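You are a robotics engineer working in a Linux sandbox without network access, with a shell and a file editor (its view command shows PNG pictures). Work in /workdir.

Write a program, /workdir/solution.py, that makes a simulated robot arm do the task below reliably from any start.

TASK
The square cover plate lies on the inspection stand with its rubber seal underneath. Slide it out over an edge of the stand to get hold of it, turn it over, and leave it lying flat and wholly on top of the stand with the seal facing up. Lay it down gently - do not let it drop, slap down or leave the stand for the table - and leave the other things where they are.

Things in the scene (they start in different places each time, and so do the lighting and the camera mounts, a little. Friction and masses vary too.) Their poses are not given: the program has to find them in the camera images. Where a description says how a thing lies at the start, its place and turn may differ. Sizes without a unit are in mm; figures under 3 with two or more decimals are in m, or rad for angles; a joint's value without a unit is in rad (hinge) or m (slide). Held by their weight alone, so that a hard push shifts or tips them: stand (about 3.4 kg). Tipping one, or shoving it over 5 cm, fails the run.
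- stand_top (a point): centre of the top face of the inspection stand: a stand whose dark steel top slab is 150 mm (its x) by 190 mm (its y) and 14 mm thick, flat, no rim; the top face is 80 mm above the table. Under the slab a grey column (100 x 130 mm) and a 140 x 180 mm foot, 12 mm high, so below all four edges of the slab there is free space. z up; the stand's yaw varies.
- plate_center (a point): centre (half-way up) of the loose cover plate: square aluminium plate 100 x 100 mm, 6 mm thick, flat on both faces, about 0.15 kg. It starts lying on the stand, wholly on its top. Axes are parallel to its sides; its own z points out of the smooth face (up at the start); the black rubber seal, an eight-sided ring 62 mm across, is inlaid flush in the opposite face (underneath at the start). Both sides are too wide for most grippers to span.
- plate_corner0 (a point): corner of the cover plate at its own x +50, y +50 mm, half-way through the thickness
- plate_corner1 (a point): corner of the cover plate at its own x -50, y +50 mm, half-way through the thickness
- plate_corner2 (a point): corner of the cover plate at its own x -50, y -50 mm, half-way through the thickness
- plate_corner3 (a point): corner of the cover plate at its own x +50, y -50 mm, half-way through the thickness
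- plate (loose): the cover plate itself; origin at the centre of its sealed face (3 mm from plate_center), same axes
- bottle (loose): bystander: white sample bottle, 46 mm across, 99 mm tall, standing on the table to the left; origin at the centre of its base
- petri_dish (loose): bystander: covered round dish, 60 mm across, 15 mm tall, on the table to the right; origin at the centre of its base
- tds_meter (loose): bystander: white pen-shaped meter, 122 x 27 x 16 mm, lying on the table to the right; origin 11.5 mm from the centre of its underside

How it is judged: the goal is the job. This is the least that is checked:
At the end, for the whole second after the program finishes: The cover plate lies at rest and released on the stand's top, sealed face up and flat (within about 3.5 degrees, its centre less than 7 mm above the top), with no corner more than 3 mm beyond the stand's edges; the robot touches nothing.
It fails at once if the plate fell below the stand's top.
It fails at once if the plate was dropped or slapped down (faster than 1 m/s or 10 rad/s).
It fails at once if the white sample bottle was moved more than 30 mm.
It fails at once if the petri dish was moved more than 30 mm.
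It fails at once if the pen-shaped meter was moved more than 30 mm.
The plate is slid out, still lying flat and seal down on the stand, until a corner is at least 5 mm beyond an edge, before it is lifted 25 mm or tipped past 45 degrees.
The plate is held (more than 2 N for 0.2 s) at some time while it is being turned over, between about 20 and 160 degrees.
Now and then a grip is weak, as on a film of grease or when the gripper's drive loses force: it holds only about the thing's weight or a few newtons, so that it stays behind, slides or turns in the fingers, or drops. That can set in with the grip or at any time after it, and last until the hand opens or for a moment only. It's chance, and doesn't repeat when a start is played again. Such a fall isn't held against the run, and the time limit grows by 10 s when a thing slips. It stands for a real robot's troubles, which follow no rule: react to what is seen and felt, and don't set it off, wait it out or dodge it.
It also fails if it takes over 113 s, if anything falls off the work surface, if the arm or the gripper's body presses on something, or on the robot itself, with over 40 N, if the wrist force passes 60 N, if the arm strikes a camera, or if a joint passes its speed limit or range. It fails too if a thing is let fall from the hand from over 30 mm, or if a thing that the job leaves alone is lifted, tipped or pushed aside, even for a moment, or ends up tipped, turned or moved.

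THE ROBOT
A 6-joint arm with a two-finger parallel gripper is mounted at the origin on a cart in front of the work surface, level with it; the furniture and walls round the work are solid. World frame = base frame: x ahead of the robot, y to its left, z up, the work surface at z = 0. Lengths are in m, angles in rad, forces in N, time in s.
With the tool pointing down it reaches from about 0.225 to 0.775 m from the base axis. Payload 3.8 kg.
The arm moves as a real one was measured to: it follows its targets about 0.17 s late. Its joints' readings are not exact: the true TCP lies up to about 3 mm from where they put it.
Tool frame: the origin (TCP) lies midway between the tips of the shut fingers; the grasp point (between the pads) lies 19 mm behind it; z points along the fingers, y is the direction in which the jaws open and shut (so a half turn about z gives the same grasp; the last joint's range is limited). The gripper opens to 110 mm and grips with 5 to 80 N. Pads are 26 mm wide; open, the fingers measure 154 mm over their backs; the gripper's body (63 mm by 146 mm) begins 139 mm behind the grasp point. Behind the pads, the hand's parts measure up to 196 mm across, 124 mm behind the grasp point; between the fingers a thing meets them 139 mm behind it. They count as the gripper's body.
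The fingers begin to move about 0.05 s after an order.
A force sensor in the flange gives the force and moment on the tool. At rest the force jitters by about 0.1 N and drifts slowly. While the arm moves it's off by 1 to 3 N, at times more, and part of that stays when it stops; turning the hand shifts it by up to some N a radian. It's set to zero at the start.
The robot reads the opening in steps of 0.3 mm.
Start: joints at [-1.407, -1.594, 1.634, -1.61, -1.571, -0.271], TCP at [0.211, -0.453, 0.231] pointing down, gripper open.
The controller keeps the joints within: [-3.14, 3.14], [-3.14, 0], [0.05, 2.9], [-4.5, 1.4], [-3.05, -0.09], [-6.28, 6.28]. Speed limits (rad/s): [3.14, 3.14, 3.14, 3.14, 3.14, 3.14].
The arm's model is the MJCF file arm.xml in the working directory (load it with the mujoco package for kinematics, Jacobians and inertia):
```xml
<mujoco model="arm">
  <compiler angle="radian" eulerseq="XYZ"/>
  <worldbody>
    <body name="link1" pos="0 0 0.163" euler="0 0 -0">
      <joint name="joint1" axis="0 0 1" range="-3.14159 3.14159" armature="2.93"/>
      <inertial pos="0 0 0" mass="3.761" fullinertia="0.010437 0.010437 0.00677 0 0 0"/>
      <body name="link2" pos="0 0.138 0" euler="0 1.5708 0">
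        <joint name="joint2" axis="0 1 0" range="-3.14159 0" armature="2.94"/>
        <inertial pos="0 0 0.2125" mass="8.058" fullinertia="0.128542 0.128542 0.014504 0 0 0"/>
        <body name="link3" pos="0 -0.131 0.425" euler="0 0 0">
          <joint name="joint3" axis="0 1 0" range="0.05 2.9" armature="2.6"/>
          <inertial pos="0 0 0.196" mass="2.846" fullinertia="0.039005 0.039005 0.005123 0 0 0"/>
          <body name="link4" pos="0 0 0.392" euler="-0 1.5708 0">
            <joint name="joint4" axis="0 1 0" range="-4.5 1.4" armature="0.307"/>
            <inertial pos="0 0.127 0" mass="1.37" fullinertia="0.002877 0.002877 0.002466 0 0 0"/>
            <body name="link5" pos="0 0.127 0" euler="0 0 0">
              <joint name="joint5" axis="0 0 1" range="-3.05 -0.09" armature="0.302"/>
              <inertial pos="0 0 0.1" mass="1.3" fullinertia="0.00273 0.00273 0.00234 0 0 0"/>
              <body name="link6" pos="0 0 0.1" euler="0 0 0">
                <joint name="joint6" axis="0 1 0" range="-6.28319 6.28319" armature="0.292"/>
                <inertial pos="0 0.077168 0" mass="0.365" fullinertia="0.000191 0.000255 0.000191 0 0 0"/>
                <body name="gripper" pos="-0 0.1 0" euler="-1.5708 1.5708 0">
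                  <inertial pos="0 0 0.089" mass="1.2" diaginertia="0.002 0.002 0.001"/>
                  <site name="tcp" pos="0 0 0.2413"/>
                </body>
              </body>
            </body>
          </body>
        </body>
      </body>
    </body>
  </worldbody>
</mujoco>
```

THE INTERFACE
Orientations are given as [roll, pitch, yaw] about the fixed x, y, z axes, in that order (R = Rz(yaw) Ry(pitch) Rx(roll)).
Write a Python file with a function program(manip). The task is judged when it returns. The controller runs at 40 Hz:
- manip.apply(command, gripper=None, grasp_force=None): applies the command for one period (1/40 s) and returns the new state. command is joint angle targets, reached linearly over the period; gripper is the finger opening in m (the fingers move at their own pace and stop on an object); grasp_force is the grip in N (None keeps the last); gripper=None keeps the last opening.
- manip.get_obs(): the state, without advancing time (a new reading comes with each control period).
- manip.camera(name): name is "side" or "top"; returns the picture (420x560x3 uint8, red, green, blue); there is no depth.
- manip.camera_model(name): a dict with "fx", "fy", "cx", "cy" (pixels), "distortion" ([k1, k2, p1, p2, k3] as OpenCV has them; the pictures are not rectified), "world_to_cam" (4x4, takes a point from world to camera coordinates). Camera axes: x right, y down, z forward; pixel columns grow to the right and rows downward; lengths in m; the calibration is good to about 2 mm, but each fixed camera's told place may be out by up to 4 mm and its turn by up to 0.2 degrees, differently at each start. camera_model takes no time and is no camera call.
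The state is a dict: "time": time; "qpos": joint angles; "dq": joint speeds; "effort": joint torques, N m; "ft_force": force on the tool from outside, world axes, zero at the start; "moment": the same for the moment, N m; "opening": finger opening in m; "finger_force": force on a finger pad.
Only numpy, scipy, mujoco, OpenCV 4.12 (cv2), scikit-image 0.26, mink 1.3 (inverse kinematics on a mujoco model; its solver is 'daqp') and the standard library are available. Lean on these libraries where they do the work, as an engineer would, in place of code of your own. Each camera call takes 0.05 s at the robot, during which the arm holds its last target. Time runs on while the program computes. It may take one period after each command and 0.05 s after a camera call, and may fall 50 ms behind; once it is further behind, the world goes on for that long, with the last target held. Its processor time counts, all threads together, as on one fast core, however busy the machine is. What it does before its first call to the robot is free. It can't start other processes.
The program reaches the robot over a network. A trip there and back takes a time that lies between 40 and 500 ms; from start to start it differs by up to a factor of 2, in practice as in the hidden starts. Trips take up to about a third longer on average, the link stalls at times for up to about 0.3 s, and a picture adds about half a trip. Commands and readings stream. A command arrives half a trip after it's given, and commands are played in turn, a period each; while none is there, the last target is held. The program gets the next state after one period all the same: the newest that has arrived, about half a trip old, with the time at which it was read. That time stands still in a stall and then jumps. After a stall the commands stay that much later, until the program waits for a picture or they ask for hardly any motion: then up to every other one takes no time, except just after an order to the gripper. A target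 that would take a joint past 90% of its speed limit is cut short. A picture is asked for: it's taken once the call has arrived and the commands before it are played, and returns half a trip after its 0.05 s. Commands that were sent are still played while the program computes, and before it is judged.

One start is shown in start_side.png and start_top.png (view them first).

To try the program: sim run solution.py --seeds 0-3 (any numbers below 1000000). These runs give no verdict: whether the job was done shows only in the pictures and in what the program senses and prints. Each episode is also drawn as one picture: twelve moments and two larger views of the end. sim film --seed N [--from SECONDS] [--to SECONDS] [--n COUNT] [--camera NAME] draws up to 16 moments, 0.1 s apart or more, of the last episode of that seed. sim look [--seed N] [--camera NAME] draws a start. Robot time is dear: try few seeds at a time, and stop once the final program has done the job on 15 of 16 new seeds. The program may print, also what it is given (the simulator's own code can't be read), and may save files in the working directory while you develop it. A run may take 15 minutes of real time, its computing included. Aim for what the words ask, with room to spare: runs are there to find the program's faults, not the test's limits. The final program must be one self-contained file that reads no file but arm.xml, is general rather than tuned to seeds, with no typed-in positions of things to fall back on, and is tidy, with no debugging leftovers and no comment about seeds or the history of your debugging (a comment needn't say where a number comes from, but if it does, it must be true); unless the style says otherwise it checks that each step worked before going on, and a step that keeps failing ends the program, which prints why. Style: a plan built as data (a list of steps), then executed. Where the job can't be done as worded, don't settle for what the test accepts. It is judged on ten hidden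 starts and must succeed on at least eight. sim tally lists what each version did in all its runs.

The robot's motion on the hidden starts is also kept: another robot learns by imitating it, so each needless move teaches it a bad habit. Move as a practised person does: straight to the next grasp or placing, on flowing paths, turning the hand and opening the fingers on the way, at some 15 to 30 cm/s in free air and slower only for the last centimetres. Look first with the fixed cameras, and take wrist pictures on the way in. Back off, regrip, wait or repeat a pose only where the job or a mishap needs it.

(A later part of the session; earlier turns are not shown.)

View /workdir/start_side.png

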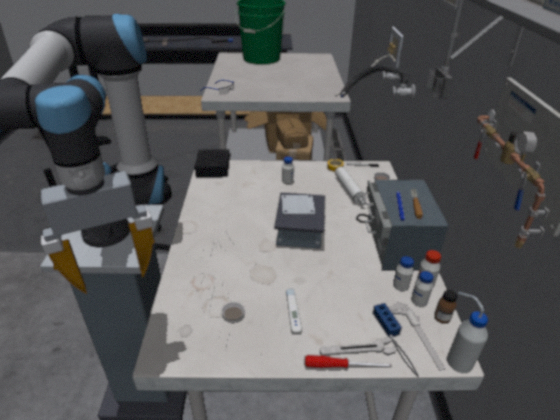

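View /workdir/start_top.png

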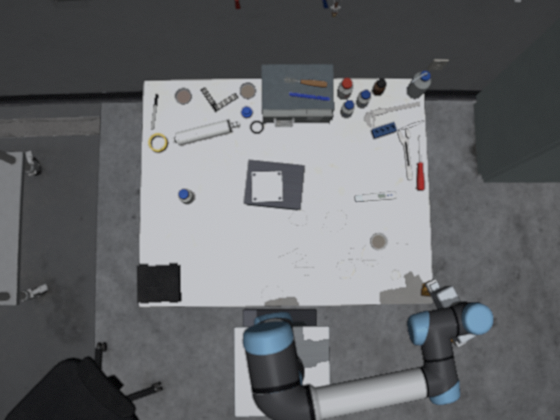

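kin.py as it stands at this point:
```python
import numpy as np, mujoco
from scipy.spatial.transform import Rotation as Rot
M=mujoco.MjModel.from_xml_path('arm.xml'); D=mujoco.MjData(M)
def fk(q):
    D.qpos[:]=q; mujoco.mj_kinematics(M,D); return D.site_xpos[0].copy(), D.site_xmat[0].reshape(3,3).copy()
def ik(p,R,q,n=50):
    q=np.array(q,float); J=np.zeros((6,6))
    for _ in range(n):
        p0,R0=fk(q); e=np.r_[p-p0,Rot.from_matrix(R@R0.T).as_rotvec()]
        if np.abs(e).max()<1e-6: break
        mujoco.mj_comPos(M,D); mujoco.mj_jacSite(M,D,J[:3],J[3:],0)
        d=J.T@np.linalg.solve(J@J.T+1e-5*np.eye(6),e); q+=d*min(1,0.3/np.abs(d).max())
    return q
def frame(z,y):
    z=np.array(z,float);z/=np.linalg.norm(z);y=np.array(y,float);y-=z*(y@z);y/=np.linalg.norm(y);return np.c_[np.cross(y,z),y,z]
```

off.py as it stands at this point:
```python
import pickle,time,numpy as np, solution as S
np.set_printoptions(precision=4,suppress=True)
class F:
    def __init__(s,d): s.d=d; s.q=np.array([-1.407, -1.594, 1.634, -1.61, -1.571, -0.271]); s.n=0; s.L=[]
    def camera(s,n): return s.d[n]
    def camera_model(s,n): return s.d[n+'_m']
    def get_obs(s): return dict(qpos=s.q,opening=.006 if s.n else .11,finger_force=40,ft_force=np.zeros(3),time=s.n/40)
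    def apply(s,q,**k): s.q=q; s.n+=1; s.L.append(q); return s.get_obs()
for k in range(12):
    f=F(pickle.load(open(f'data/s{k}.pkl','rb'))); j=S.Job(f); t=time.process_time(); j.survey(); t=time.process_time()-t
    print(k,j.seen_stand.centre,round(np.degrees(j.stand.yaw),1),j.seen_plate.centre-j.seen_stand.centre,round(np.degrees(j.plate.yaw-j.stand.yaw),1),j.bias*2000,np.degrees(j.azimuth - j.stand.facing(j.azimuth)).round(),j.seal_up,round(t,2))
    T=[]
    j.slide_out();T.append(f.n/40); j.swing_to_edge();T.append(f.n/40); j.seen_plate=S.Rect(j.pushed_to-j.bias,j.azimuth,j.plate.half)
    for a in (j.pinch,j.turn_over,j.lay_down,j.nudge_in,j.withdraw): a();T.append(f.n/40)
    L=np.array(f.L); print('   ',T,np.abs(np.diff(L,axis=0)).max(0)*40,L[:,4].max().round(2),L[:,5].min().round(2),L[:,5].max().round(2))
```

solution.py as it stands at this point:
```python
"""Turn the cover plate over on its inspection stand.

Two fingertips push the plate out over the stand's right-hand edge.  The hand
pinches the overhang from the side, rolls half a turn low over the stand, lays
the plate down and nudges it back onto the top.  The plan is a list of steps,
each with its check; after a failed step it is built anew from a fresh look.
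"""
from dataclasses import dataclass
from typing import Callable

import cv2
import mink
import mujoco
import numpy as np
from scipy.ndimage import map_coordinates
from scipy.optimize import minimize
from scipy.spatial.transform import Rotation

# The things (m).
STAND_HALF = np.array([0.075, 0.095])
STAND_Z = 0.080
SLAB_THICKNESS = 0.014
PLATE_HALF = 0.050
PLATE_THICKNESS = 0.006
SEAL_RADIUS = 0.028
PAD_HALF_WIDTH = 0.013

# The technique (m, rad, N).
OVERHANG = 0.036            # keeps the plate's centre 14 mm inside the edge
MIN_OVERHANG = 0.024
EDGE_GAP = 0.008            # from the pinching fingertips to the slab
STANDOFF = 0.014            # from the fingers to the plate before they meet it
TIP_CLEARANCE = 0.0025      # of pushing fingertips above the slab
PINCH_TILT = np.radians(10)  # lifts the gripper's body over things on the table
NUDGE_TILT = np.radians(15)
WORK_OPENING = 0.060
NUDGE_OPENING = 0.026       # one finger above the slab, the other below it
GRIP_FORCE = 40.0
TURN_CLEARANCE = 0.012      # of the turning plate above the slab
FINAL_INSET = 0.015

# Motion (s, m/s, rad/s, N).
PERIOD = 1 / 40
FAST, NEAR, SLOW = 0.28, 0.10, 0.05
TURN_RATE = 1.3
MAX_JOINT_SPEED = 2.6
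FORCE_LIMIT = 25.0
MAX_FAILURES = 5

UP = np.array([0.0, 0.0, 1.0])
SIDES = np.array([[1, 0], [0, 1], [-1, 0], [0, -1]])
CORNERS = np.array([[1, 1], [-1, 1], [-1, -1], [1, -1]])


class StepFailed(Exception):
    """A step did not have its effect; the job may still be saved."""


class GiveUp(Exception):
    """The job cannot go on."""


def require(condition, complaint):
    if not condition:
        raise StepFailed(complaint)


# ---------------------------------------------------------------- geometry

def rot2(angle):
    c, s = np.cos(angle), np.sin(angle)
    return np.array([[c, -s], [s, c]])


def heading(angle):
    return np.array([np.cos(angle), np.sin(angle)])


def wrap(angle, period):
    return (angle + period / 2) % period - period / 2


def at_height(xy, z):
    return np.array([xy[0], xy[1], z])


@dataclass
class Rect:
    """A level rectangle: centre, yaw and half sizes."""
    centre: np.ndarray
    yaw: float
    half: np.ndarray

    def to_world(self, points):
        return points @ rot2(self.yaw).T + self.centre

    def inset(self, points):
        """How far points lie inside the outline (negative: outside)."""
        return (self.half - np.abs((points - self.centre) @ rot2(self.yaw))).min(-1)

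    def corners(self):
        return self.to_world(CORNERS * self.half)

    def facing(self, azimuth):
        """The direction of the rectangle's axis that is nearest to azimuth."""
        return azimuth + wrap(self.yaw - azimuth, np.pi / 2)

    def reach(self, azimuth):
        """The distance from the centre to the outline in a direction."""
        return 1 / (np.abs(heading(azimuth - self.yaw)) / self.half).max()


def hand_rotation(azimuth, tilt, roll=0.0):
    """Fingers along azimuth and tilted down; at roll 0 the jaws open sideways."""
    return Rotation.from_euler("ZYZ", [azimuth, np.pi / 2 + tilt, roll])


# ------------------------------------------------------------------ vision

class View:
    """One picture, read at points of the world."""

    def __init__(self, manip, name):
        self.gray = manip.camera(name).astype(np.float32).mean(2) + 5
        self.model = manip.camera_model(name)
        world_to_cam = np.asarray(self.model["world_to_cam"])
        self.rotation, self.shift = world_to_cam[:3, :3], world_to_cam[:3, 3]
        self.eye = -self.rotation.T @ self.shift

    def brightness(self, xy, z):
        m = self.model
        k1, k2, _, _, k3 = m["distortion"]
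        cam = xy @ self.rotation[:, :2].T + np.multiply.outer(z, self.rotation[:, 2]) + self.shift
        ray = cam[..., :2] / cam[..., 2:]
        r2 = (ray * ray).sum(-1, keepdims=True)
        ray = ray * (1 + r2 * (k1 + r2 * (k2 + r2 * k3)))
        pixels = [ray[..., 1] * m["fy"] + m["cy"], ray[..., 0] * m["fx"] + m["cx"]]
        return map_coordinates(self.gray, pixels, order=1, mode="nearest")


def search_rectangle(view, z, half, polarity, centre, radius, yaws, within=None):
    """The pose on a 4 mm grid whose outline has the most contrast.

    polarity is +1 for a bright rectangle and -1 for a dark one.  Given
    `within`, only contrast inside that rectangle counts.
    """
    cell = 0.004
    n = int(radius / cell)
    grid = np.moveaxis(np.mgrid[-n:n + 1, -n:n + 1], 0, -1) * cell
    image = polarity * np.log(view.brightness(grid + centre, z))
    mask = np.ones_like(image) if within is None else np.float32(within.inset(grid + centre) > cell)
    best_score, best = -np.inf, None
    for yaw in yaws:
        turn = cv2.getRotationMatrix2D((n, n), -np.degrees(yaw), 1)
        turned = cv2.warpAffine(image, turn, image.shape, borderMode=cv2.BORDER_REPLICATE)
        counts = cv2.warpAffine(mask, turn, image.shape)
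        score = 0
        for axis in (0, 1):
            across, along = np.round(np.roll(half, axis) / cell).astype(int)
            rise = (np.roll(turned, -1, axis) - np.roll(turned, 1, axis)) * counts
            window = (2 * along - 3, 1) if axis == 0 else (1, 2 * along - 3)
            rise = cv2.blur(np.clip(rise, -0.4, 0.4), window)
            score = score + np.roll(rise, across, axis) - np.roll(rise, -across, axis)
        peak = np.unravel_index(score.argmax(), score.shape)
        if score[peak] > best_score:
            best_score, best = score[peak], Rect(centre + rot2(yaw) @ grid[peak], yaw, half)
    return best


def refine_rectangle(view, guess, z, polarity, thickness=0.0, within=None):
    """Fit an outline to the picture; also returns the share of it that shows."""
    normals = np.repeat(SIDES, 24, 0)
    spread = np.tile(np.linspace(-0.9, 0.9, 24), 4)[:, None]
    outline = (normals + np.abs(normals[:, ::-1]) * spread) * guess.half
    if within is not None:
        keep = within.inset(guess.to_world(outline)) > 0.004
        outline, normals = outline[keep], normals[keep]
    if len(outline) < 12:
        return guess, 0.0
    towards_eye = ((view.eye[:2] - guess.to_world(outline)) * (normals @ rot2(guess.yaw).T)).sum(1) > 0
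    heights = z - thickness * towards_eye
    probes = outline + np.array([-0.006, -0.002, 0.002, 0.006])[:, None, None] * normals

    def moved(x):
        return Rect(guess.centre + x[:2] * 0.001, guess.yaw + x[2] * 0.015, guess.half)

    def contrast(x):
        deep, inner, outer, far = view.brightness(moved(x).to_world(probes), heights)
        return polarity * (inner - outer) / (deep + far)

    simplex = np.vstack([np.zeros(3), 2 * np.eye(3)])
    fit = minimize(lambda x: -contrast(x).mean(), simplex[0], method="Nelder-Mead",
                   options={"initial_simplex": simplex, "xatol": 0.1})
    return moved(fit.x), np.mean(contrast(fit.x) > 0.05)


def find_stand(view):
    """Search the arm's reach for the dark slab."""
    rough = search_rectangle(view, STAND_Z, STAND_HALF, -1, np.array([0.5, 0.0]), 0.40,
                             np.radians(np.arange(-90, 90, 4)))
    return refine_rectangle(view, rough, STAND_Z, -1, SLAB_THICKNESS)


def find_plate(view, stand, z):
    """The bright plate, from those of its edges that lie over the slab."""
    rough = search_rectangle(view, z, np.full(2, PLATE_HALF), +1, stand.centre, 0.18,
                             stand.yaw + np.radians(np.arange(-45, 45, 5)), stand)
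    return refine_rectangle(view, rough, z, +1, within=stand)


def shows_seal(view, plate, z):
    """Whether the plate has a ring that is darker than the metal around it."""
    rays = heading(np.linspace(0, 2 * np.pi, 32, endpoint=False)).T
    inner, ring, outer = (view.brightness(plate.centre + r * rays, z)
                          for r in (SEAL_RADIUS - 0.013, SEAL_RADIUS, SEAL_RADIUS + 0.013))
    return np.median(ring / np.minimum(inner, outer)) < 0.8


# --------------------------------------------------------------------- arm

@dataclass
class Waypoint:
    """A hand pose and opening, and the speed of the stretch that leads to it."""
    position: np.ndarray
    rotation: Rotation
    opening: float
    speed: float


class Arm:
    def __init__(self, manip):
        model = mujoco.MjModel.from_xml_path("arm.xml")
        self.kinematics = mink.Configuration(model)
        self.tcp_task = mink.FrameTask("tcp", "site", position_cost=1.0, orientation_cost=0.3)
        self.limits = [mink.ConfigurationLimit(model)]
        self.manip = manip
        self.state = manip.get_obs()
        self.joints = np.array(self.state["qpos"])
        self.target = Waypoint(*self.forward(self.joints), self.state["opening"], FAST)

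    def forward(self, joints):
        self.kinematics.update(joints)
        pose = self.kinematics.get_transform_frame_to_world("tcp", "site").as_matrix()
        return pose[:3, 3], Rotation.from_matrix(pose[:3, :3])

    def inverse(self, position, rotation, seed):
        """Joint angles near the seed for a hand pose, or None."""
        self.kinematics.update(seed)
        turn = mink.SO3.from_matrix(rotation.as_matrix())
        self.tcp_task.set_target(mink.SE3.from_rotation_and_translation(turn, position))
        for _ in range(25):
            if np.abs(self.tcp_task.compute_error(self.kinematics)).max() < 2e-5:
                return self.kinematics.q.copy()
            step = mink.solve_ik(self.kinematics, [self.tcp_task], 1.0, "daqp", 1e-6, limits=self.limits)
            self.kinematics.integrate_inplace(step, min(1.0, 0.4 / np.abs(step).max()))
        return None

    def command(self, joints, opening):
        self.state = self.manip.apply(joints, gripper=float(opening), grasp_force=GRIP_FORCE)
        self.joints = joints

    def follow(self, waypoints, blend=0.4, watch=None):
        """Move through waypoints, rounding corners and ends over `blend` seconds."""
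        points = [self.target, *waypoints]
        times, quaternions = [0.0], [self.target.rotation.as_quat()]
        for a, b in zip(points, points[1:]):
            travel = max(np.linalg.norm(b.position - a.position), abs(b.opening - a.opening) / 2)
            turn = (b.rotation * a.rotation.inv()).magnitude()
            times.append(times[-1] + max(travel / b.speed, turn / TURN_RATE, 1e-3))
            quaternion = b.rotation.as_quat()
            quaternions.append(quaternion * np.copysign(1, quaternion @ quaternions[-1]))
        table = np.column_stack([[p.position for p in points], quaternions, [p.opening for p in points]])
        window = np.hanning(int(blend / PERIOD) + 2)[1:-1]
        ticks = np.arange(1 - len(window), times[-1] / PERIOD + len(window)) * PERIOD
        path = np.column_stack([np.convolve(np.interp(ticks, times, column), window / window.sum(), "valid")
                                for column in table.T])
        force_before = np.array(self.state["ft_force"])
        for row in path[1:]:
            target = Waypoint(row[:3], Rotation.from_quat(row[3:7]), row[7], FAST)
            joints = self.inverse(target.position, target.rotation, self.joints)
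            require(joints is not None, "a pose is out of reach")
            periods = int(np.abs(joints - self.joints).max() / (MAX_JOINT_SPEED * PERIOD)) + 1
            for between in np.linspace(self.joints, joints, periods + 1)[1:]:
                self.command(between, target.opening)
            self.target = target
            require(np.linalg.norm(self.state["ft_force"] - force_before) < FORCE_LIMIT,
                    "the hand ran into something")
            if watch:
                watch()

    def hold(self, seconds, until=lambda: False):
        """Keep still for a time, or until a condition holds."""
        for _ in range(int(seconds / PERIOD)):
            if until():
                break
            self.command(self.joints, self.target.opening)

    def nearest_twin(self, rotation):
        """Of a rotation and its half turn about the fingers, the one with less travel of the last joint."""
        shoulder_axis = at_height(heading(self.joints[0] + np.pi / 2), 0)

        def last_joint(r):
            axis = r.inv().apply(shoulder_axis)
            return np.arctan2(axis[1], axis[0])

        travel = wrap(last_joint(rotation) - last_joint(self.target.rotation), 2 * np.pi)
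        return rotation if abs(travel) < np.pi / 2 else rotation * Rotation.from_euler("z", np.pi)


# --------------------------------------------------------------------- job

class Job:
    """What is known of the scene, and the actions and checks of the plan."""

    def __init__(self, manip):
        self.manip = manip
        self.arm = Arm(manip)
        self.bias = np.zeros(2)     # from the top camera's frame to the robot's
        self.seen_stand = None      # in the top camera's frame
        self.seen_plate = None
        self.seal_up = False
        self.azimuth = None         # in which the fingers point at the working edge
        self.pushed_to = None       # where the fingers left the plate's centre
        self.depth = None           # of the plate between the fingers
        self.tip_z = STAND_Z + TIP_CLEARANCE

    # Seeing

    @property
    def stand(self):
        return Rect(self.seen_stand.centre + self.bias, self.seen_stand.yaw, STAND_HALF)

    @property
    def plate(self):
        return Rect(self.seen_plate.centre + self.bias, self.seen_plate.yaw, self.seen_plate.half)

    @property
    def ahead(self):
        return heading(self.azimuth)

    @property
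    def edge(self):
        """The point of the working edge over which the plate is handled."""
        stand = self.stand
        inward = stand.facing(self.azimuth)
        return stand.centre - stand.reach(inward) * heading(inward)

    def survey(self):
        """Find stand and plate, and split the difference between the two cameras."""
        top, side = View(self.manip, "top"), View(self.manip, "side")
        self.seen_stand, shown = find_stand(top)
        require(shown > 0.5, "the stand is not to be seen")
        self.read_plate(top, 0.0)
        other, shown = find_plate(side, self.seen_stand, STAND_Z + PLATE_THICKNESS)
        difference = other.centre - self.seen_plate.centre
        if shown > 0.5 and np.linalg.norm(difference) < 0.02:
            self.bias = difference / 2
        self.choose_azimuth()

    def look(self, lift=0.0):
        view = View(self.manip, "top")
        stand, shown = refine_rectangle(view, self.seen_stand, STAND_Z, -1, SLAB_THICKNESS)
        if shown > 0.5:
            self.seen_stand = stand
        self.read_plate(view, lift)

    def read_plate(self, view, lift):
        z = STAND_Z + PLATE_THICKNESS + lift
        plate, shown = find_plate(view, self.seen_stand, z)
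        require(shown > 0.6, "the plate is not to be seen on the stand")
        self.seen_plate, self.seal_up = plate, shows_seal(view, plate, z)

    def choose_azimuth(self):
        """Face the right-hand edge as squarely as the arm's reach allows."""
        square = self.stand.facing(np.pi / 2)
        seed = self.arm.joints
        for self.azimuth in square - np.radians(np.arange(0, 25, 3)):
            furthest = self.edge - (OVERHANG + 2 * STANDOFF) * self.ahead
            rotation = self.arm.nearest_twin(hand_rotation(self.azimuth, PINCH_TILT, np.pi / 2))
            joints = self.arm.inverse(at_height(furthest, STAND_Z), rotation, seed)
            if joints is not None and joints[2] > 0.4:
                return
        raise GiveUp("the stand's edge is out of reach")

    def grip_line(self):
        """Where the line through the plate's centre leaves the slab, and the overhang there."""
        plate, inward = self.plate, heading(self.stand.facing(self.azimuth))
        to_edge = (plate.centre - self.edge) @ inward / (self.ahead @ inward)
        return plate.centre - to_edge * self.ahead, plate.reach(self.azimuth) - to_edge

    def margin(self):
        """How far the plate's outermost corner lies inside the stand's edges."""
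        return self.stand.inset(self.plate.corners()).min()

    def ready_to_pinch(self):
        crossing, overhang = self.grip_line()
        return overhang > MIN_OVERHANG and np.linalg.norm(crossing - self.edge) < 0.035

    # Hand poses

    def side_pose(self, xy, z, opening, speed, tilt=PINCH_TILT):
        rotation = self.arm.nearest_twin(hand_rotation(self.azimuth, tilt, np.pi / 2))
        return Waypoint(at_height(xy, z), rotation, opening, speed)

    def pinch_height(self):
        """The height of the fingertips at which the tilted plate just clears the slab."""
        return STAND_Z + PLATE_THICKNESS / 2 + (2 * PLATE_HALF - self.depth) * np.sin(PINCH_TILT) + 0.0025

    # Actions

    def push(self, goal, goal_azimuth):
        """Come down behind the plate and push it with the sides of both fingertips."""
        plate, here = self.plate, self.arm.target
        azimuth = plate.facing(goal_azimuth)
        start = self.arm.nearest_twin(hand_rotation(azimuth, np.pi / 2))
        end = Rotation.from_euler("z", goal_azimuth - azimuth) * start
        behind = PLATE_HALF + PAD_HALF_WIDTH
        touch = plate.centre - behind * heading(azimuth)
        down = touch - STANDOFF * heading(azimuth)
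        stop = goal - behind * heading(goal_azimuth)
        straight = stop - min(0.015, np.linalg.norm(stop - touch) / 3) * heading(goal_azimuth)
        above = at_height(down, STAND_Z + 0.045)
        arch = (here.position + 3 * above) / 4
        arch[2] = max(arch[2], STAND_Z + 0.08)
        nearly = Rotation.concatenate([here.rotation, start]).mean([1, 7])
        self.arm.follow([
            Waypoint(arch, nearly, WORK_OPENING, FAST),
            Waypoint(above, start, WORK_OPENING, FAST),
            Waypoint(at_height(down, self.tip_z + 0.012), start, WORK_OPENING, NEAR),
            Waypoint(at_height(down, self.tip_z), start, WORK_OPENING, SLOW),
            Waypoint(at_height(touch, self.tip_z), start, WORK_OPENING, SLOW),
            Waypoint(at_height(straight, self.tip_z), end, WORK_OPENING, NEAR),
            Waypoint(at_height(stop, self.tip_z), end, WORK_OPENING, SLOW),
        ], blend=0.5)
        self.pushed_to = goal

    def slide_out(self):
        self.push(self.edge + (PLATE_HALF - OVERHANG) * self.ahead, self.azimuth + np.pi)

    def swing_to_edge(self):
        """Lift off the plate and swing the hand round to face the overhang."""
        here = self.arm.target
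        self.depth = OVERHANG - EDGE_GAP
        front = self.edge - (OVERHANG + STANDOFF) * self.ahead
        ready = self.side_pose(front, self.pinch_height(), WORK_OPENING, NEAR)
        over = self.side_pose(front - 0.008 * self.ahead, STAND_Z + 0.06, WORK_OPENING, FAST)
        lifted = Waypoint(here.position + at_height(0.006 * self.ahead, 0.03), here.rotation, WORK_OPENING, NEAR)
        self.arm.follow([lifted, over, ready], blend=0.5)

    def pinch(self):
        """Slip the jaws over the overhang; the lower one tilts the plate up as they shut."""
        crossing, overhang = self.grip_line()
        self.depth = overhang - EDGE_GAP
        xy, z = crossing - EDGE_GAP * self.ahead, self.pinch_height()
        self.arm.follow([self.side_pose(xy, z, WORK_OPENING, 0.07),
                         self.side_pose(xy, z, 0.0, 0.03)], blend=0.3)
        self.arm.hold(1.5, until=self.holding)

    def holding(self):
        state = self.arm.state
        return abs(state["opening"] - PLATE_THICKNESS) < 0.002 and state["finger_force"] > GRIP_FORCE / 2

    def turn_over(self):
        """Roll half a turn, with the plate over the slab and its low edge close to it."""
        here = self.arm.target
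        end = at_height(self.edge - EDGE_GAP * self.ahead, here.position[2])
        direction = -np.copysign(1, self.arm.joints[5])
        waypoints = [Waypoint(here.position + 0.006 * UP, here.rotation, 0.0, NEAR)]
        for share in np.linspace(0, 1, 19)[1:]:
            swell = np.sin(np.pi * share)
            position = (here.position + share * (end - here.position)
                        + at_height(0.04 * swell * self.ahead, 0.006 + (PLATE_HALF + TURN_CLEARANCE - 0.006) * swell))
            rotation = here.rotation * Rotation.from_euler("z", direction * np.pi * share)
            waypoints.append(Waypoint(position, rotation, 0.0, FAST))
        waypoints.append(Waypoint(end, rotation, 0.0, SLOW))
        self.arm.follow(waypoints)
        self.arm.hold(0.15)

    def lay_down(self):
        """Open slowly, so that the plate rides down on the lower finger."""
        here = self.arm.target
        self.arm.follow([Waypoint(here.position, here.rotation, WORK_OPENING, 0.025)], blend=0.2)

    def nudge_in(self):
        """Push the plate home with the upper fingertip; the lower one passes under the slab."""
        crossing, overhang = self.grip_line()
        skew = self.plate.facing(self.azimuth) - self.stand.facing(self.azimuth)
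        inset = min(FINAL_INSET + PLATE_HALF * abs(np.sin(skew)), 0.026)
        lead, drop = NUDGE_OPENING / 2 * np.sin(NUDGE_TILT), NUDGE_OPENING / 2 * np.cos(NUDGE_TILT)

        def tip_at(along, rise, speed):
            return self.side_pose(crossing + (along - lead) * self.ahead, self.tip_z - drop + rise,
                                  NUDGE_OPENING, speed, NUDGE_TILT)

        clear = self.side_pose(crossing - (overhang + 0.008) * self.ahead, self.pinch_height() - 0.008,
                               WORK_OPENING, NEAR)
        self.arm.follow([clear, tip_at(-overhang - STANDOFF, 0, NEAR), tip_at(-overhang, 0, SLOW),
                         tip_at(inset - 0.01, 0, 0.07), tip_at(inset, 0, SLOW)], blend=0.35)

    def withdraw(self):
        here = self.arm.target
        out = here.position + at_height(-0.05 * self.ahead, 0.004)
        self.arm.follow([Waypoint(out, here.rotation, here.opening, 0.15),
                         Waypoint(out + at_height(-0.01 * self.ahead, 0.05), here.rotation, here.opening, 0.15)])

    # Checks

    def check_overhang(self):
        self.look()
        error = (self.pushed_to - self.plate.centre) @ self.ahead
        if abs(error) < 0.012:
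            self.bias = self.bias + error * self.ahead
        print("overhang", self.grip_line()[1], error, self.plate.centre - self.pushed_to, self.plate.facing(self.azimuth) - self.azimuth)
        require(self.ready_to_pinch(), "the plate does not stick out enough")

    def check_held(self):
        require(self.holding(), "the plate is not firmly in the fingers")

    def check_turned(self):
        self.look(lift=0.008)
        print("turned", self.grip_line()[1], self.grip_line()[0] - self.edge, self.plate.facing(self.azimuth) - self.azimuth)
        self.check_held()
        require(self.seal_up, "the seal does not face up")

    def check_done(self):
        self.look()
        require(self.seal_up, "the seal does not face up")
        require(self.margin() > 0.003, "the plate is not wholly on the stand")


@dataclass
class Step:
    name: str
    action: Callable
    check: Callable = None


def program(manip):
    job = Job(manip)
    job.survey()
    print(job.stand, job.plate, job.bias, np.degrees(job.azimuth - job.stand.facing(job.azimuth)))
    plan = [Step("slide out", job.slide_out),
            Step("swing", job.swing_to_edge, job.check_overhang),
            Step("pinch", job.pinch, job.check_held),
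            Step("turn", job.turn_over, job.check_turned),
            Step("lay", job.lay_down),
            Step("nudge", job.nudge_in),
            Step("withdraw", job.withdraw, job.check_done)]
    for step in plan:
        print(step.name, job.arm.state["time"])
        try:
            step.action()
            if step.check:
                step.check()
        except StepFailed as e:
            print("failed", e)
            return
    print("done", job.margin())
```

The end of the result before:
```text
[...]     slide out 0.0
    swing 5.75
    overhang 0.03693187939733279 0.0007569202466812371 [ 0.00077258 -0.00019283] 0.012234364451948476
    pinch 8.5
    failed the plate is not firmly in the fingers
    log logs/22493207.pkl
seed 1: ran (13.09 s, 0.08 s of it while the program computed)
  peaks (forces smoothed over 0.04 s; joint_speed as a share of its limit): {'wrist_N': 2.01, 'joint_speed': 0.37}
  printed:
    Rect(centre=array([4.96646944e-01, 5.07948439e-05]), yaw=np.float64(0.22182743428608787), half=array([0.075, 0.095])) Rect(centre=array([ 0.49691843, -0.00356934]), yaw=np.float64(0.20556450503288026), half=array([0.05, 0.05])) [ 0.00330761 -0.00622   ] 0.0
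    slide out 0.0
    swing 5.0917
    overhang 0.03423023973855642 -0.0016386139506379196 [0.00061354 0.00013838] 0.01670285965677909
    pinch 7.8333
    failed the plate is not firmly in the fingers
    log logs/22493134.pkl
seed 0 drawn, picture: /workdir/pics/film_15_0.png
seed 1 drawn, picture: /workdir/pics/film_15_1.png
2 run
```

```bash
cd /workdir; cat > lg.py <<'E'
import pickle,sys,numpy as np
from kin import fk
np.set_printoptions(precision=2,suppress=True,linewidth=170)
L=pickle.load(open(sys.argv[1],'rb')); t0,t1,st=float(sys.argv[2]),float(sys.argv[3]),int(sys.argv[4])
for q,g,o in L['steps'][::st]:
    if t0<=o['time']<=t1: print('%.2f'%o['time'],fk(q)[0]*1000,fk(o['qpos'])[0]*1000,'j6 %.2f'%o['qpos'][5],'g %.1f %.1f'%(g*1000,o['opening']*1000),'ff %.2f'%o['finger_force'],o['ft_force'],o['moment'])
E
python lg.py logs/22493207.pkl 3 14 4
```

View /workdir/pics/film_15_0.png

```text
3.07 [562.5    5.13 145.38] [486.47 -95.24 167.87] j6 1.11 g 60.0 63.8 ff 0.00 [ 3.25 -1.08  0.16] [-0.07 -0.13  0.01]
3.20 [579.19  26.88 139.71] [508.89 -66.05 162.35] j6 1.21 g 60.0 61.2 ff 0.00 [ 2.67 -2.51 -0.19] [-0.06 -0.11  0.  ]
3.30 [595.68  48.37 133.98] [525.67 -44.18 157.65] j6 1.28 g 60.0 60.2 ff 0.00 [ 3.48 -2.47 -0.78] [-0.06 -0.13  0.01]
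3.39 [609.92  66.93 127.67] [541.01 -24.17 152.88] j6 1.34 g 60.0 59.9 ff 0.00 [ 2.58 -2.41  0.42] [-0.06 -0.12  0.01]
3.49 [618.82  78.55 119.97] [557.7   -2.39 147.41] j6 1.41 g 60.0 59.9 ff 0.00 [ 3.5  -1.07 -0.85] [-0.06 -0.12  0.  ]
3.58 [622.07  82.77 110.87] [571.61  15.75 142.75] j6 1.45 g 60.0 59.9 ff 0.00 [ 3.91 -2.61 -0.42] [-0.06 -0.14  0.01]
3.70 [622.45  83.27 101.64] [591.99  42.36 135.57] j6 1.52 g 60.0 59.9 ff 0.00 [ 4.07 -2.37  0.26] [-0.01 -0.21  0.  ]
3.79 [622.45  83.26  93.89] [604.88  59.43 129.69] j6 1.56 g 60.0 59.9 ff 0.00 [ 4.55 -2.22  0.41] [ 0.07 -0.26  0.01]
3.90 [622.41  82.95  88.16] [615.32  73.5  121.44] j6 1.59 g 60.0 59.9 ff 0.00 [ 4.91 -1.75 -0.78] [ 0.11 -0.27  0.  ]
3.97 [622.22  81.43  84.56] [618.87  78.37 115.65] j6 1.60 g 60.0 59.9 ff 0.00 [ 4.13 -1.42 -0.38] [ 0.07 -0.24  0.  ]
4.10 [621.8   78.11  82.89] [621.66  82.26 103.84] j6 1.61 g 60.0 59.9 ff 0.00 [ 4.41 -2.3  -0.14] [-0.03 -0.18 -0.  ]
4.19 [621.04  73.08  82.51] [622.16  82.91  96.63] j6 1.61 g 60.0 59.9 ff 0.00 [ 4.32 -2.39 -0.22] [-0.04 -0.16  0.  ]
4.28 [619.67  66.37  82.5 ] [622.28  82.75  90.89] j6 1.61 g 60.0 59.9 ff 0.00 [ 4.38 -2.01 -0.55] [-0.05 -0.17  0.  ]
4.39 [617.59  57.98  82.5 ] [622.14  81.5   86.24] j6 1.61 g 60.0 59.9 ff 0.00 [ 3.54 -1.54 -0.7 ] [-0.02 -0.16  0.01]
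4.49 [615.07  48.54  82.5 ] [621.79  78.66  83.89] j6 1.61 g 60.0 59.9 ff 0.00 [ 4.26 -1.19 -0.41] [-0.02 -0.16  0.  ]
4.60 [612.46  38.89  82.5 ] [621.03  73.69  82.88] j6 1.60 g 60.0 59.9 ff 0.00 [ 4.53 -1.13 -0.18] [-0.01 -0.17  0.  ]
4.70 [609.85  29.24  82.5 ] [619.75  67.45  82.57] j6 1.59 g 60.0 59.9 ff 0.35 [ 4.12 -1.08  0.41] [ 0.22 -0.23  0.  ]
4.80 [607.24  19.59  82.5 ] [617.94  59.53  82.55] j6 1.59 g 60.0 59.9 ff 0.33 [ 4.17 -1.09 -0.61] [ 0.19 -0.24  0.01]
4.89 [604.63   9.93  82.5 ] [615.84  51.31  82.55] j6 1.58 g 60.0 59.9 ff 0.34 [ 4.82 -1.04  0.1 ] [ 0.18 -0.25  0.  ]
4.99 [602.01   0.29  82.5 ] [613.34  41.87  82.54] j6 1.58 g 60.0 59.9 ff 0.34 [ 5.44 -1.46  0.21] [ 0.16 -0.24  0.01]
5.09 [599.49  -9.06  82.5 ] [610.76  32.29  82.54] j6 1.58 g 60.0 59.9 ff 0.34 [ 4.29 -1.23 -0.8 ] [ 0.15 -0.25  0.01]
5.17 [597.32 -17.22  82.5 ] [608.61  24.26  82.56] j6 1.57 g 60.0 59.9 ff 0.34 [ 4.07 -2.89 -0.21] [ 0.14 -0.23  0.02]
5.28 [595.64 -23.65  82.5 ] [605.78  13.8   82.55] j6 1.57 g 60.0 59.9 ff 0.34 [ 5.43 -1.98 -0.42] [ 0.13 -0.26  0.  ]
5.39 [594.41 -28.54  82.5 ] [602.95   3.39  82.55] j6 1.57 g 60.0 59.9 ff 0.34 [ 4.73 -0.98 -0.39] [ 0.14 -0.26  0.01]
5.50 [593.57 -31.89  82.5 ] [600.24  -6.64  82.54] j6 1.56 g 60.0 59.9 ff 0.34 [ 4.36 -2.36 -0.26] [ 0.1  -0.25  0.  ]
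5.58 [593.17 -33.5   82.5 ] [598.41 -13.6   82.57] j6 1.56 g 60.0 59.9 ff 0.37 [ 4.53 -1.92  0.52] [ 0.11 -0.24  0.  ]
5.69 [593.08 -33.85  82.5 ] [596.4  -21.1   82.55] j6 1.55 g 60.0 59.9 ff 0.39 [ 5.15 -2.21  0.72] [ 0.1  -0.24  0.  ]
5.80 [593.08 -33.86  82.53] [594.92 -26.84  82.56] j6 1.54 g 60.0 59.9 ff 0.39 [ 5.16 -1.7   0.15] [ 0.13 -0.23 -0.  ]
5.90 [593.12 -33.69  83.39] [593.98 -30.5   82.55] j6 1.54 g 60.0 59.9 ff 0.40 [ 5.17 -2.49  0.64] [ 0.12 -0.24 -0.01]
5.99 [593.29 -33.    86.95] [593.48 -32.43  82.54] j6 1.53 g 60.0 59.9 ff 0.40 [ 5.49 -1.38  0.25] [ 0.14 -0.25 -0.  ]
6.09 [593.63 -31.65  94.01] [593.25 -33.34  82.55] j6 1.53 g 60.0 59.9 ff 0.40 [ 5.37 -1.49 -0.06] [ 0.17 -0.25 -0.  ]
6.18 [593.86 -30.69 102.7 ] [593.16 -33.59  82.65] j6 1.53 g 60.0 59.9 ff 0.31 [ 5.14 -1.62 -0.32] [ 0.12 -0.26 -0.01]
6.27 [593.42 -32.5  109.74] [593.09 -33.54  83.24] j6 1.53 g 60.0 59.9 ff 0.11 [ 4.86 -2.55 -1.21] [-0.02 -0.22 -0.  ]
6.38 [592.   -38.18 113.93] [593.18 -33.    86.59] j6 1.53 g 60.0 59.9 ff 0.00 [ 4.99 -2.85 -1.  ] [-0.11 -0.19 -0.  ]
6.49 [589.94 -46.45 116.19] [593.48 -31.83  93.14] j6 1.53 g 60.0 59.9 ff 0.00 [ 4.08 -2.59 -1.38] [-0.07 -0.17  0.  ]
6.60 [587.72 -55.34 117.99] [593.67 -31.21 101.43] j6 1.54 g 60.0 59.9 ff 0.00 [ 4.38 -2.55 -0.45] [ 0.01 -0.18  0.01]
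6.70 [585.49 -64.25 119.78] [593.22 -33.   108.  ] j6 1.55 g 60.0 59.9 ff 0.00 [ 6.22 -1.46  0.33] [ 0.01 -0.23 -0.01]
6.78 [583.27 -73.16 121.57] [592.21 -36.99 111.76] j6 1.56 g 60.0 59.9 ff 0.00 [ 4.36 -2.47 -0.07] [-0.14 -0.27 -0.02]
6.90 [581.05 -82.06 123.36] [590.03 -45.53 114.94] j6 1.58 g 60.0 59.9 ff 0.00 [ 4.98 -3.16  2.5 ] [-0.43 -0.4  -0.04]
6.97 [578.83 -90.97 125.15] [588.38 -51.87 116.38] j6 1.59 g 60.0 59.9 ff 0.00 [ 5.98 -3.24  0.82] [-0.63 -0.47 -0.05]
7.10 [576.6  -99.88 126.94] [585.47 -62.77 118.58] j6 1.62 g 60.0 59.9 ff 0.00 [ 6.61 -3.66  1.02] [-0.96 -0.55 -0.08]
7.17 [ 574.38 -108.79  128.73] [583.89 -68.61 119.74] j6 1.63 g 60.0 59.9 ff 0.00 [ 6.95 -3.37  1.88] [-1.13 -0.59 -0.1 ]
7.28 [ 572.16 -117.69  130.52] [581.15 -78.85 121.82] j6 1.65 g 60.0 59.9 ff 0.00 [ 7.24 -5.94 -0.61] [-1.45 -0.61 -0.12]
7.38 [ 569.93 -126.6   132.31] [578.81 -87.61 123.63] j6 1.66 g 60.0 59.9 ff 0.00 [ 7.18 -6.28 -0.2 ] [-1.7  -0.59 -0.16]
7.49 [ 567.71 -135.51  134.1 ] [576.32 -97.13 125.63] j6 1.67 g 60.0 59.9 ff 0.00 [ 6.82 -6.26  0.4 ] [-1.92 -0.51 -0.18]
7.58 [ 565.49 -144.41  135.89] [ 574.44 -104.47  127.19] j6 1.69 g 60.0 59.9 ff 0.00 [ 7.7  -7.18 -2.57] [-2.12 -0.44 -0.2 ]
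7.70 [ 563.35 -152.96  137.3 ] [ 571.68 -115.52  129.56] j6 1.70 g 60.0 59.9 ff 0.00 [ 6.76 -7.8  -2.88] [-2.33 -0.27 -0.23]
7.78 [ 561.74 -159.43  136.45] [ 569.87 -122.93  131.15] j6 1.71 g 60.0 59.9 ff 0.00 [ 7.23 -7.74 -2.91] [-2.45 -0.15 -0.24]
7.89 [ 561.06 -162.17  131.56] [ 567.52 -132.56  133.19] j6 1.72 g 60.0 59.9 ff 0.00 [ 7.12 -8.36 -2.48] [-2.57  0.05 -0.24]
7.99 [ 561.18 -161.66  123.15] [ 565.43 -141.52  135.08] j6 1.73 g 60.0 59.9 ff 0.00 [  4.64 -10.54  -3.69] [-2.61  0.23 -0.26]
8.10 [ 561.6  -159.95  113.55] [ 563.32 -150.71  136.33] j6 1.74 g 60.0 59.9 ff 0.00 [ 5.65 -9.72 -3.35] [-2.65  0.44 -0.24]
8.20 [ 561.99 -158.41  105.23] [ 561.89 -157.28  135.21] j6 1.75 g 60.0 59.9 ff 0.00 [  4.1  -10.12  -3.66] [-2.62  0.57 -0.2 ]
8.28 [ 562.23 -157.46  100.06] [ 561.3  -160.34  131.7 ] j6 1.75 g 60.0 59.9 ff 0.00 [  4.95 -10.3   -4.16] [-2.6   0.65 -0.21]
8.38 [ 562.31 -157.12   98.21] [ 561.21 -161.21  125.37] j6 1.75 g 60.0 59.9 ff 0.00 [  4.44 -11.33  -4.38] [-2.6   0.68 -0.24]
8.50 [ 562.32 -157.08   98.  ] [ 561.58 -160.05  114.77] j6 1.76 g 60.0 59.9 ff 0.00 [ 5.38 -9.89 -4.34] [-2.63  0.7  -0.28]
9.01 [ 562.53 -156.3    98.  ] [ 562.32 -157.09   98.11] j6 1.76 g 60.0 59.9 ff 0.00 [  4.95 -10.24  -4.05] [-2.6   0.7  -0.28]
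9.09 [ 563.72 -151.9    97.98] [ 562.32 -157.09   98.05] j6 1.76 g 60.0 59.9 ff 0.00 [  4.67 -10.26  -3.97] [-2.6   0.69 -0.28]
9.22 [ 565.51 -145.25   97.96] [ 562.32 -157.07   98.01] j6 1.76 g 60.0 59.9 ff 0.00 [  4.85 -10.59  -3.96] [-2.6   0.7  -0.28]
9.29 [ 567.33 -138.49   97.93] [ 562.34 -157.03   98.  ] j6 1.76 g 60.0 59.9 ff 0.00 [  5.15 -10.49  -4.26] [-2.59  0.7  -0.28]
9.40 [ 569.15 -131.73   97.9 ] [ 562.63 -156.04   97.98] j6 1.76 g 60.0 59.9 ff 0.00 [  4.68 -10.96  -4.11] [-2.62  0.7  -0.28]
9.45 [ 570.97 -124.98   97.88] [ 563.01 -154.6    97.94] j6 1.76 g 60.0 59.9 ff 0.00 [  4.72 -10.95  -4.22] [-2.62  0.71 -0.28]
9.58 [ 572.65 -118.76   97.85] [ 564.84 -147.91   97.93] j6 1.76 g 59.5 59.9 ff 0.00 [  4.89 -10.83  -4.29] [-2.61  0.7  -0.27]
9.72 [ 573.43 -115.86   97.84] [ 567.07 -139.59   97.93] j6 1.77 g 56.1 59.9 ff 0.00 [  4.47 -11.04  -5.06] [-2.61  0.7  -0.28]
9.81 [ 573.49 -115.63   97.84] [ 568.58 -134.02   97.91] j6 1.77 g 50.3 59.9 ff 0.00 [  4.99 -11.15  -4.26] [-2.6  0.7 -0.3]
9.92 [ 573.49 -115.63   97.84] [ 570.46 -127.01   97.88] j6 1.77 g 44.3 59.9 ff 0.00 [  4.91 -10.35  -4.31] [-2.57  0.69 -0.29]
10.02 [ 573.49 -115.63   97.84] [ 572.02 -121.11   97.87] j6 1.77 g 38.3 58.3 ff 0.00 [ 4.21 -9.95 -5.13] [-2.6   0.7  -0.27]
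10.10 [ 573.49 -115.63   97.84] [ 572.84 -117.94   97.89] j6 1.78 g 32.3 54.4 ff 0.00 [ 5.36 -9.87 -4.12] [-2.58  0.69 -0.29]
10.22 [ 573.49 -115.63   97.84] [ 573.31 -116.19   97.86] j6 1.78 g 26.3 48.0 ff 0.00 [  4.98 -10.33  -4.5 ] [-2.61  0.7  -0.29]
10.29 [ 573.49 -115.63   97.84] [ 573.42 -115.88   97.84] j6 1.78 g 20.3 43.5 ff 0.26 [  5.25 -11.03  -4.98] [-2.77  0.75 -0.3 ]
10.41 [ 573.49 -115.63   97.84] [ 573.46 -115.71   97.81] j6 1.78 g 14.3 36.4 ff 0.23 [  5.02 -10.8   -4.76] [-2.74  0.73 -0.3 ]
10.52 [ 573.49 -115.63   97.84] [ 573.48 -115.67   97.8 ] j6 1.78 g 8.3 29.9 ff 0.29 [  5.13 -10.64  -5.01] [-2.79  0.75 -0.29]
10.60 [ 573.49 -115.63   97.84] [ 573.49 -115.65   97.81] j6 1.78 g 2.8 24.8 ff 0.29 [  5.51 -10.75  -4.66] [-2.8   0.76 -0.31]
10.71 [ 573.49 -115.63   97.84] [ 573.48 -115.65   97.8 ] j6 1.78 g 0.2 18.4 ff 0.23 [  5.19 -10.83  -4.9 ] [-2.74  0.73 -0.31]
10.81 [ 573.49 -115.63   97.84] [ 573.49 -115.65   97.81] j6 1.78 g 0.0 12.2 ff 0.28 [  5.24 -10.75  -4.58] [-2.75  0.74 -0.32]
10.91 [ 573.49 -115.63   97.84] [ 573.49 -115.65   97.8 ] j6 1.78 g 0.0 6.4 ff 0.41 [  5.63 -10.53  -4.72] [-2.73  0.73 -0.32]
11.02 [ 573.49 -115.63   97.84] [ 573.48 -115.65   97.77] j6 1.78 g 0.0 3.9 ff 40.00 [  5.35 -10.53  -5.61] [-2.98  0.8  -0.31]
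11.12 [ 573.49 -115.63   97.84] [ 573.48 -115.64   97.77] j6 1.78 g 0.0 3.9 ff 40.00 [  5.05 -10.56  -5.54] [-2.97  0.79 -0.3 ]
11.20 [ 573.49 -115.63   97.84] [ 573.48 -115.65   97.77] j6 1.78 g 0.0 3.9 ff 40.00 [  5.4  -10.49  -5.46] [-2.98  0.8  -0.29]
11.28 [ 573.49 -115.63   97.84] [ 573.48 -115.64   97.76] j6 1.78 g 0.0 3.9 ff 40.00 [  5.36 -10.65  -5.65] [-2.98  0.79 -0.3 ]
11.42 [ 573.49 -115.63   97.84] [ 573.48 -115.63   97.76] j6 1.78 g 0.0 3.9 ff 40.00 [  5.15 -10.79  -5.45] [-2.98  0.79 -0.29]
11.51 [ 573.49 -115.63   97.84] [ 573.48 -115.64   97.77] j6 1.78 g 0.0 3.9 ff 40.00 [  5.28 -10.5   -5.61] [-2.97  0.79 -0.29]
11.62 [ 573.49 -115.63   97.84] [ 573.48 -115.64   97.76] j6 1.78 g 0.0 3.9 ff 40.00 [  5.08 -10.49  -5.69] [-2.98  0.79 -0.3 ]
11.71 [ 573.49 -115.63   97.84] [ 573.48 -115.63   97.77] j6 1.78 g 0.0 3.9 ff 40.00 [  5.16 -10.46  -5.34] [-2.98  0.79 -0.3 ]
11.81 [ 573.49 -115.63   97.84] [ 573.48 -115.63   97.77] j6 1.78 g 0.0 3.9 ff 40.00 [  5.23 -10.47  -5.57] [-2.99  0.79 -0.29]
11.91 [ 573.49 -115.63   97.84] [ 573.48 -115.64   97.77] j6 1.78 g 0.0 3.9 ff 40.00 [  5.07 -10.63  -5.31] [-2.99  0.79 -0.29]
12.00 [ 573.49 -115.63   97.84] [ 573.48 -115.64   97.77] j6 1.78 g 0.0 3.9 ff 40.00 [  5.23 -10.44  -5.39] [-2.98  0.79 -0.29]
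12.11 [ 573.49 -115.63   97.84] [ 573.47 -115.64   97.77] j6 1.78 g 0.0 3.9 ff 40.00 [  5.35 -10.6   -5.53] [-2.98  0.8  -0.29]
12.22 [ 573.49 -115.63   97.84] [ 573.47 -115.64   97.77] j6 1.78 g 0.0 3.9 ff 40.00 [  5.04 -10.27  -5.57] [-2.98  0.8  -0.29]
```

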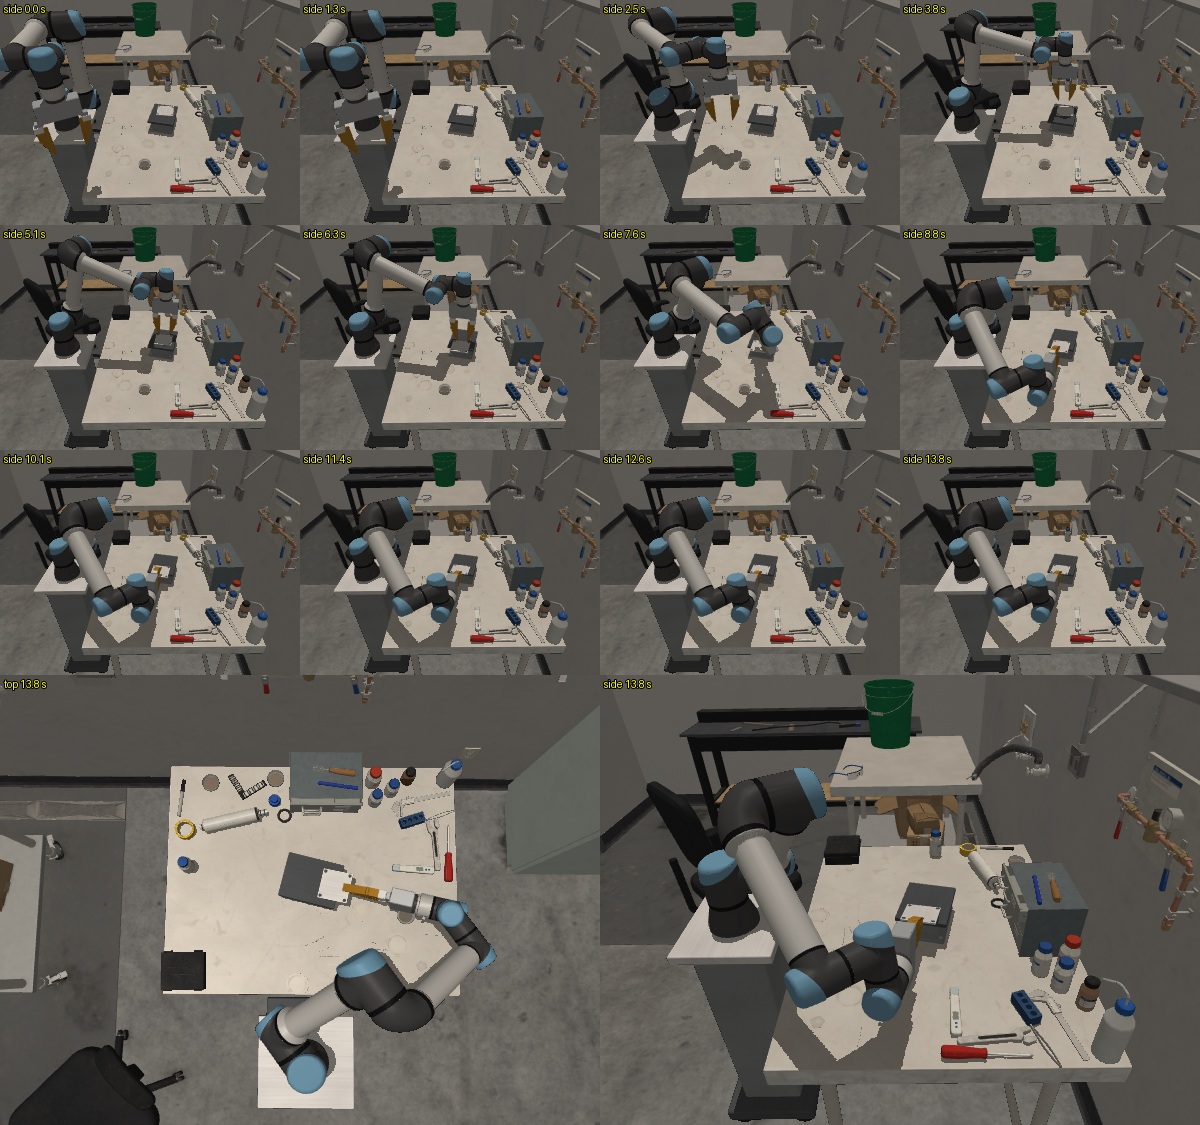

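```bash
cd /workdir; python - <<'E'
s=open('solution.py').read()
a=s.index("    def nearest_twin"); b=s.index("# --------------------------------------------------------------------- job")
s=s[:a]+'''    def easiest_roll(self, position, azimuth, tilt, roll):
        """Of a roll and its opposite, which grasp alike, the one with less travel of the last joint."""
        def travel(candidate):
            joints = self.inverse(position, hand_rotation(azimuth, tilt, candidate), self.joints)
            return np.inf if joints is None else abs(joints[5] - self.joints[5])

        return min((roll, roll - np.pi), key=travel)


'''+s[b:]
s=s.replace("rotation = self.arm.nearest_twin(hand_rotation(self.azimuth, PINCH_TILT, np.pi / 2))","rotation = hand_rotation(self.azimuth, PINCH_TILT, np.pi / 2)")
s=s.replace('''        rotation = self.arm.nearest_twin(hand_rotation(self.azimuth, tilt, np.pi / 2))
        return Waypoint(at_height(xy, z), rotation, opening, speed)''','''        return Waypoint(at_height(xy, z), hand_rotation(self.azimuth, tilt, self.roll), opening, speed)''')
s=s.replace('''        start = self.arm.nearest_twin(hand_rotation(azimuth, np.pi / 2))
        end = Rotation.from_euler("z", goal_azimuth - azimuth) * start
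''','''        roll = self.arm.easiest_roll(at_height(plate.centre, STAND_Z), azimuth, np.pi / 2, 0.0)
        start, end = (hand_rotation(a, np.pi / 2, roll) for a in (azimuth, goal_azimuth))
''')
s=s.replace('''        ready = self.side_pose(front''','''        self.roll = self.arm.easiest_roll(at_height(front, STAND_Z), self.azimuth, PINCH_TILT, np.pi / 2)
        ready = self.side_pose(front''')
s=s.replace('''        self.arm.follow(waypoints)
        self.arm.hold(0.15)''','''        self.arm.follow(waypoints)
        self.roll += direction * np.pi
        self.arm.hold(0.15)''')
s=s.replace('abs(state["opening"] - PLATE_THICKNESS) < 0.002','0.002 < state["opening"] < 0.008')
open('solution.py','w').write(s)
E
python off.py | grep '^    \['; cat solution.py logwrap.txt > dev.py; sim run dev.py --seeds 0-3
```

```text
    [5.075, 7.825, 9.675, 12.775, 14.15, 16.125, 17.175] [0.6104 0.458  0.5804 0.9454 0.6034 1.3252] -0.66 -1.68 1.89
    [4.375, 7.125, 8.975, 12.075, 13.45, 15.425, 16.475] [0.7217 0.8004 0.9788 1.1756 0.3631 1.3086] -1.01 -1.47 1.67
    [4.675, 7.425, 9.3, 12.4, 13.775, 15.75, 16.8] [0.6493 0.7702 1.0528 1.2522 0.4579 1.3128] -0.84 -1.43 1.72
    [4.925, 7.675, 9.55, 12.65, 14.025, 16.0, 17.05] [0.6953 0.446  0.415  0.8372 0.6004 1.3235] -0.75 -1.69 1.84
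    [5.025, 7.775, 9.625, 12.725, 14.1, 16.075, 17.125] [0.6765 0.5024 0.5463 0.8164 0.6967 1.3391] -0.54 -1.47 1.98
    [4.75, 7.5, 9.375, 12.475, 13.85, 15.825, 16.875] [0.635  0.4684 0.5854 0.9509 0.5925 1.3241] -0.68 -1.62 1.88
    [4.95, 7.7, 9.575, 12.675, 14.05, 16.025, 17.075] [0.5487 0.6466 0.8811 1.1511 0.5156 1.3169] -0.76 -1.89 1.84
    [5.375, 8.125, 9.975, 13.075, 14.45, 16.425, 17.475] [0.7486 0.5051 0.4777 0.7369 0.7136 1.3413] -0.56 -1.6 1.96
    [5.4, 8.15, 10.0, 13.1, 14.475, 16.45, 17.5] [0.6278 0.6987 0.9436 1.1898 0.4791 1.3145] -0.81 -1.87 1.81
    [4.975, 7.725, 9.575, 12.675, 14.05, 16.025, 17.075] [0.6738 0.6001 0.6953 1.0223 0.4647 1.3152] -0.84 -1.82 1.8
    [4.825, 7.575, 9.45, 12.55, 13.925, 15.9, 16.95] [0.5589 0.6352 0.851  1.1324 0.5076 1.3166] -0.77 -1.8 1.83
    [4.75, 7.5, 9.35, 12.45, 13.825, 15.8, 16.85] [0.6684 0.5454 0.5921 0.9554 0.5083 1.3175] -0.81 -1.72 1.81
seed 0: ran (16.0 s, 0.12 s of it while the program computed)
  peaks (forces smoothed over 0.04 s; joint_speed as a share of its limit): {'wrist_N': 1.52, 'joint_speed': 0.42}
  printed:
    Rect(centre=array([ 0.59743854, -0.0163974 ]), yaw=np.float64(-0.244598331369091), half=array([0.075, 0.095])) Rect(centre=array([0.61287746, 0.00686404]), yaw=np.float64(-0.12472118648111108), half=array([0.05, 0.05])) [-0.00220221 -0.00191479] 0.0
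    slide out 0.0
    swing 5.8333
    overhang 0.0368654669312499 0.000745236766607276 [ 0.00078795 -0.00019667] 0.011978386110919725
    pinch 8.5833
    turn 11.0417
    turned 0.033204092187810307 [ 0.00310671 -0.00078731] -0.012754067398357938
    failed the seal does not face up
    log logs/22498460.pkl
seed 1: ran (15.1 s, 0.07 s of it while the program computed)
  peaks (forces smoothed over 0.04 s; joint_speed as a share of its limit): {'wrist_N': 2.29, 'joint_speed': 0.41}
  printed:
    Rect(centre=array([4.96646944e-01, 5.07948439e-05]), yaw=np.float64(0.22182743428608787), half=array([0.075, 0.095])) Rect(centre=array([ 0.49691843, -0.00356934]), yaw=np.float64(0.20556450503288026), half=array([0.05, 0.05])) [ 0.00330761 -0.00622   ] 0.0
    slide out 0.0
    swing 5.075
    overhang 0.034141117905289814 -0.0016193210660171414 [0.00076912 0.00017347] 0.020179790238396667
    pinch 7.825
    turn 10.2
    turned 0.03112657734554091 [0.00463493 0.00105379] -0.10689485922761244
    failed the seal does not face up
    log logs/22498611.pkl
seed 2: ran (15.77 s, 0.07 s of it while the program computed)
  peaks (forces smoothed over 0.04 s; joint_speed as a share of its limit): {'wrist_N': 1.85, 'joint_speed': 0.42}
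  printed:
    Rect(centre=array([0.48444744, 0.06614603]), yaw=np.float64(-0.20279280025567742), half=array([0.075, 0.095])) Rect(centre=array([0.48102728, 0.07635203]), yaw=np.float64(-0.08478662969897396), half=array([0.05, 0.05])) [-1.79027665e-03 -7.32286280e-05] 0.0
    slide out 0.0
    swing 5.6583
    overhang 0.032311319043141884 -0.0036803423775168477 [ 2.02276703e-04 -4.15919841e-05] 0.012345128532236238
    pinch 8.425
    turn 10.875
    turned 0.028989803470349216 [ 0.00494417 -0.00101345] -0.020062824779055966
    failed the seal does not face up
    log logs/22498720.pkl
seed 3: ran (15.06 s, 0.12 s of it while the program computed)
  peaks (forces smoothed over 0.04 s; joint_speed as a share of its limit): {'wrist_N': 2.05, 'joint_speed': 0.42}
  printed:
    Rect(centre=array([ 0.60134487, -0.03249197]), yaw=np.float64(0.04021223968734327), half=array([0.075, 0.095])) Rect(centre=array([ 0.59725256, -0.02016873]), yaw=np.float64(0.22374065811970897), half=array([0.05, 0.05])) [ 0.0012207  -0.00120142] 0.0
    slide out 0.0
    swing 5.2083
    overhang 0.039292383864108354 0.004025437026421829 [0.00250511 0.00010079] 0.033570955134758274
    pinch 7.9583
    turn 10.25
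    turned 0.03535110193142722 [0.00269335 0.00010574] -0.016208186120140633
    failed the seal does not face up
    log logs/22498464.pkl
seed 0 drawn, picture: /workdir/pics/film_19_0.png
seed 1 drawn, picture: /workdir/pics/film_19_1.png
seed 2 drawn, picture: /workdir/pics/film_19_2.png
seed 3 drawn, picture: /workdir/pics/film_19_3.png
4 run
```

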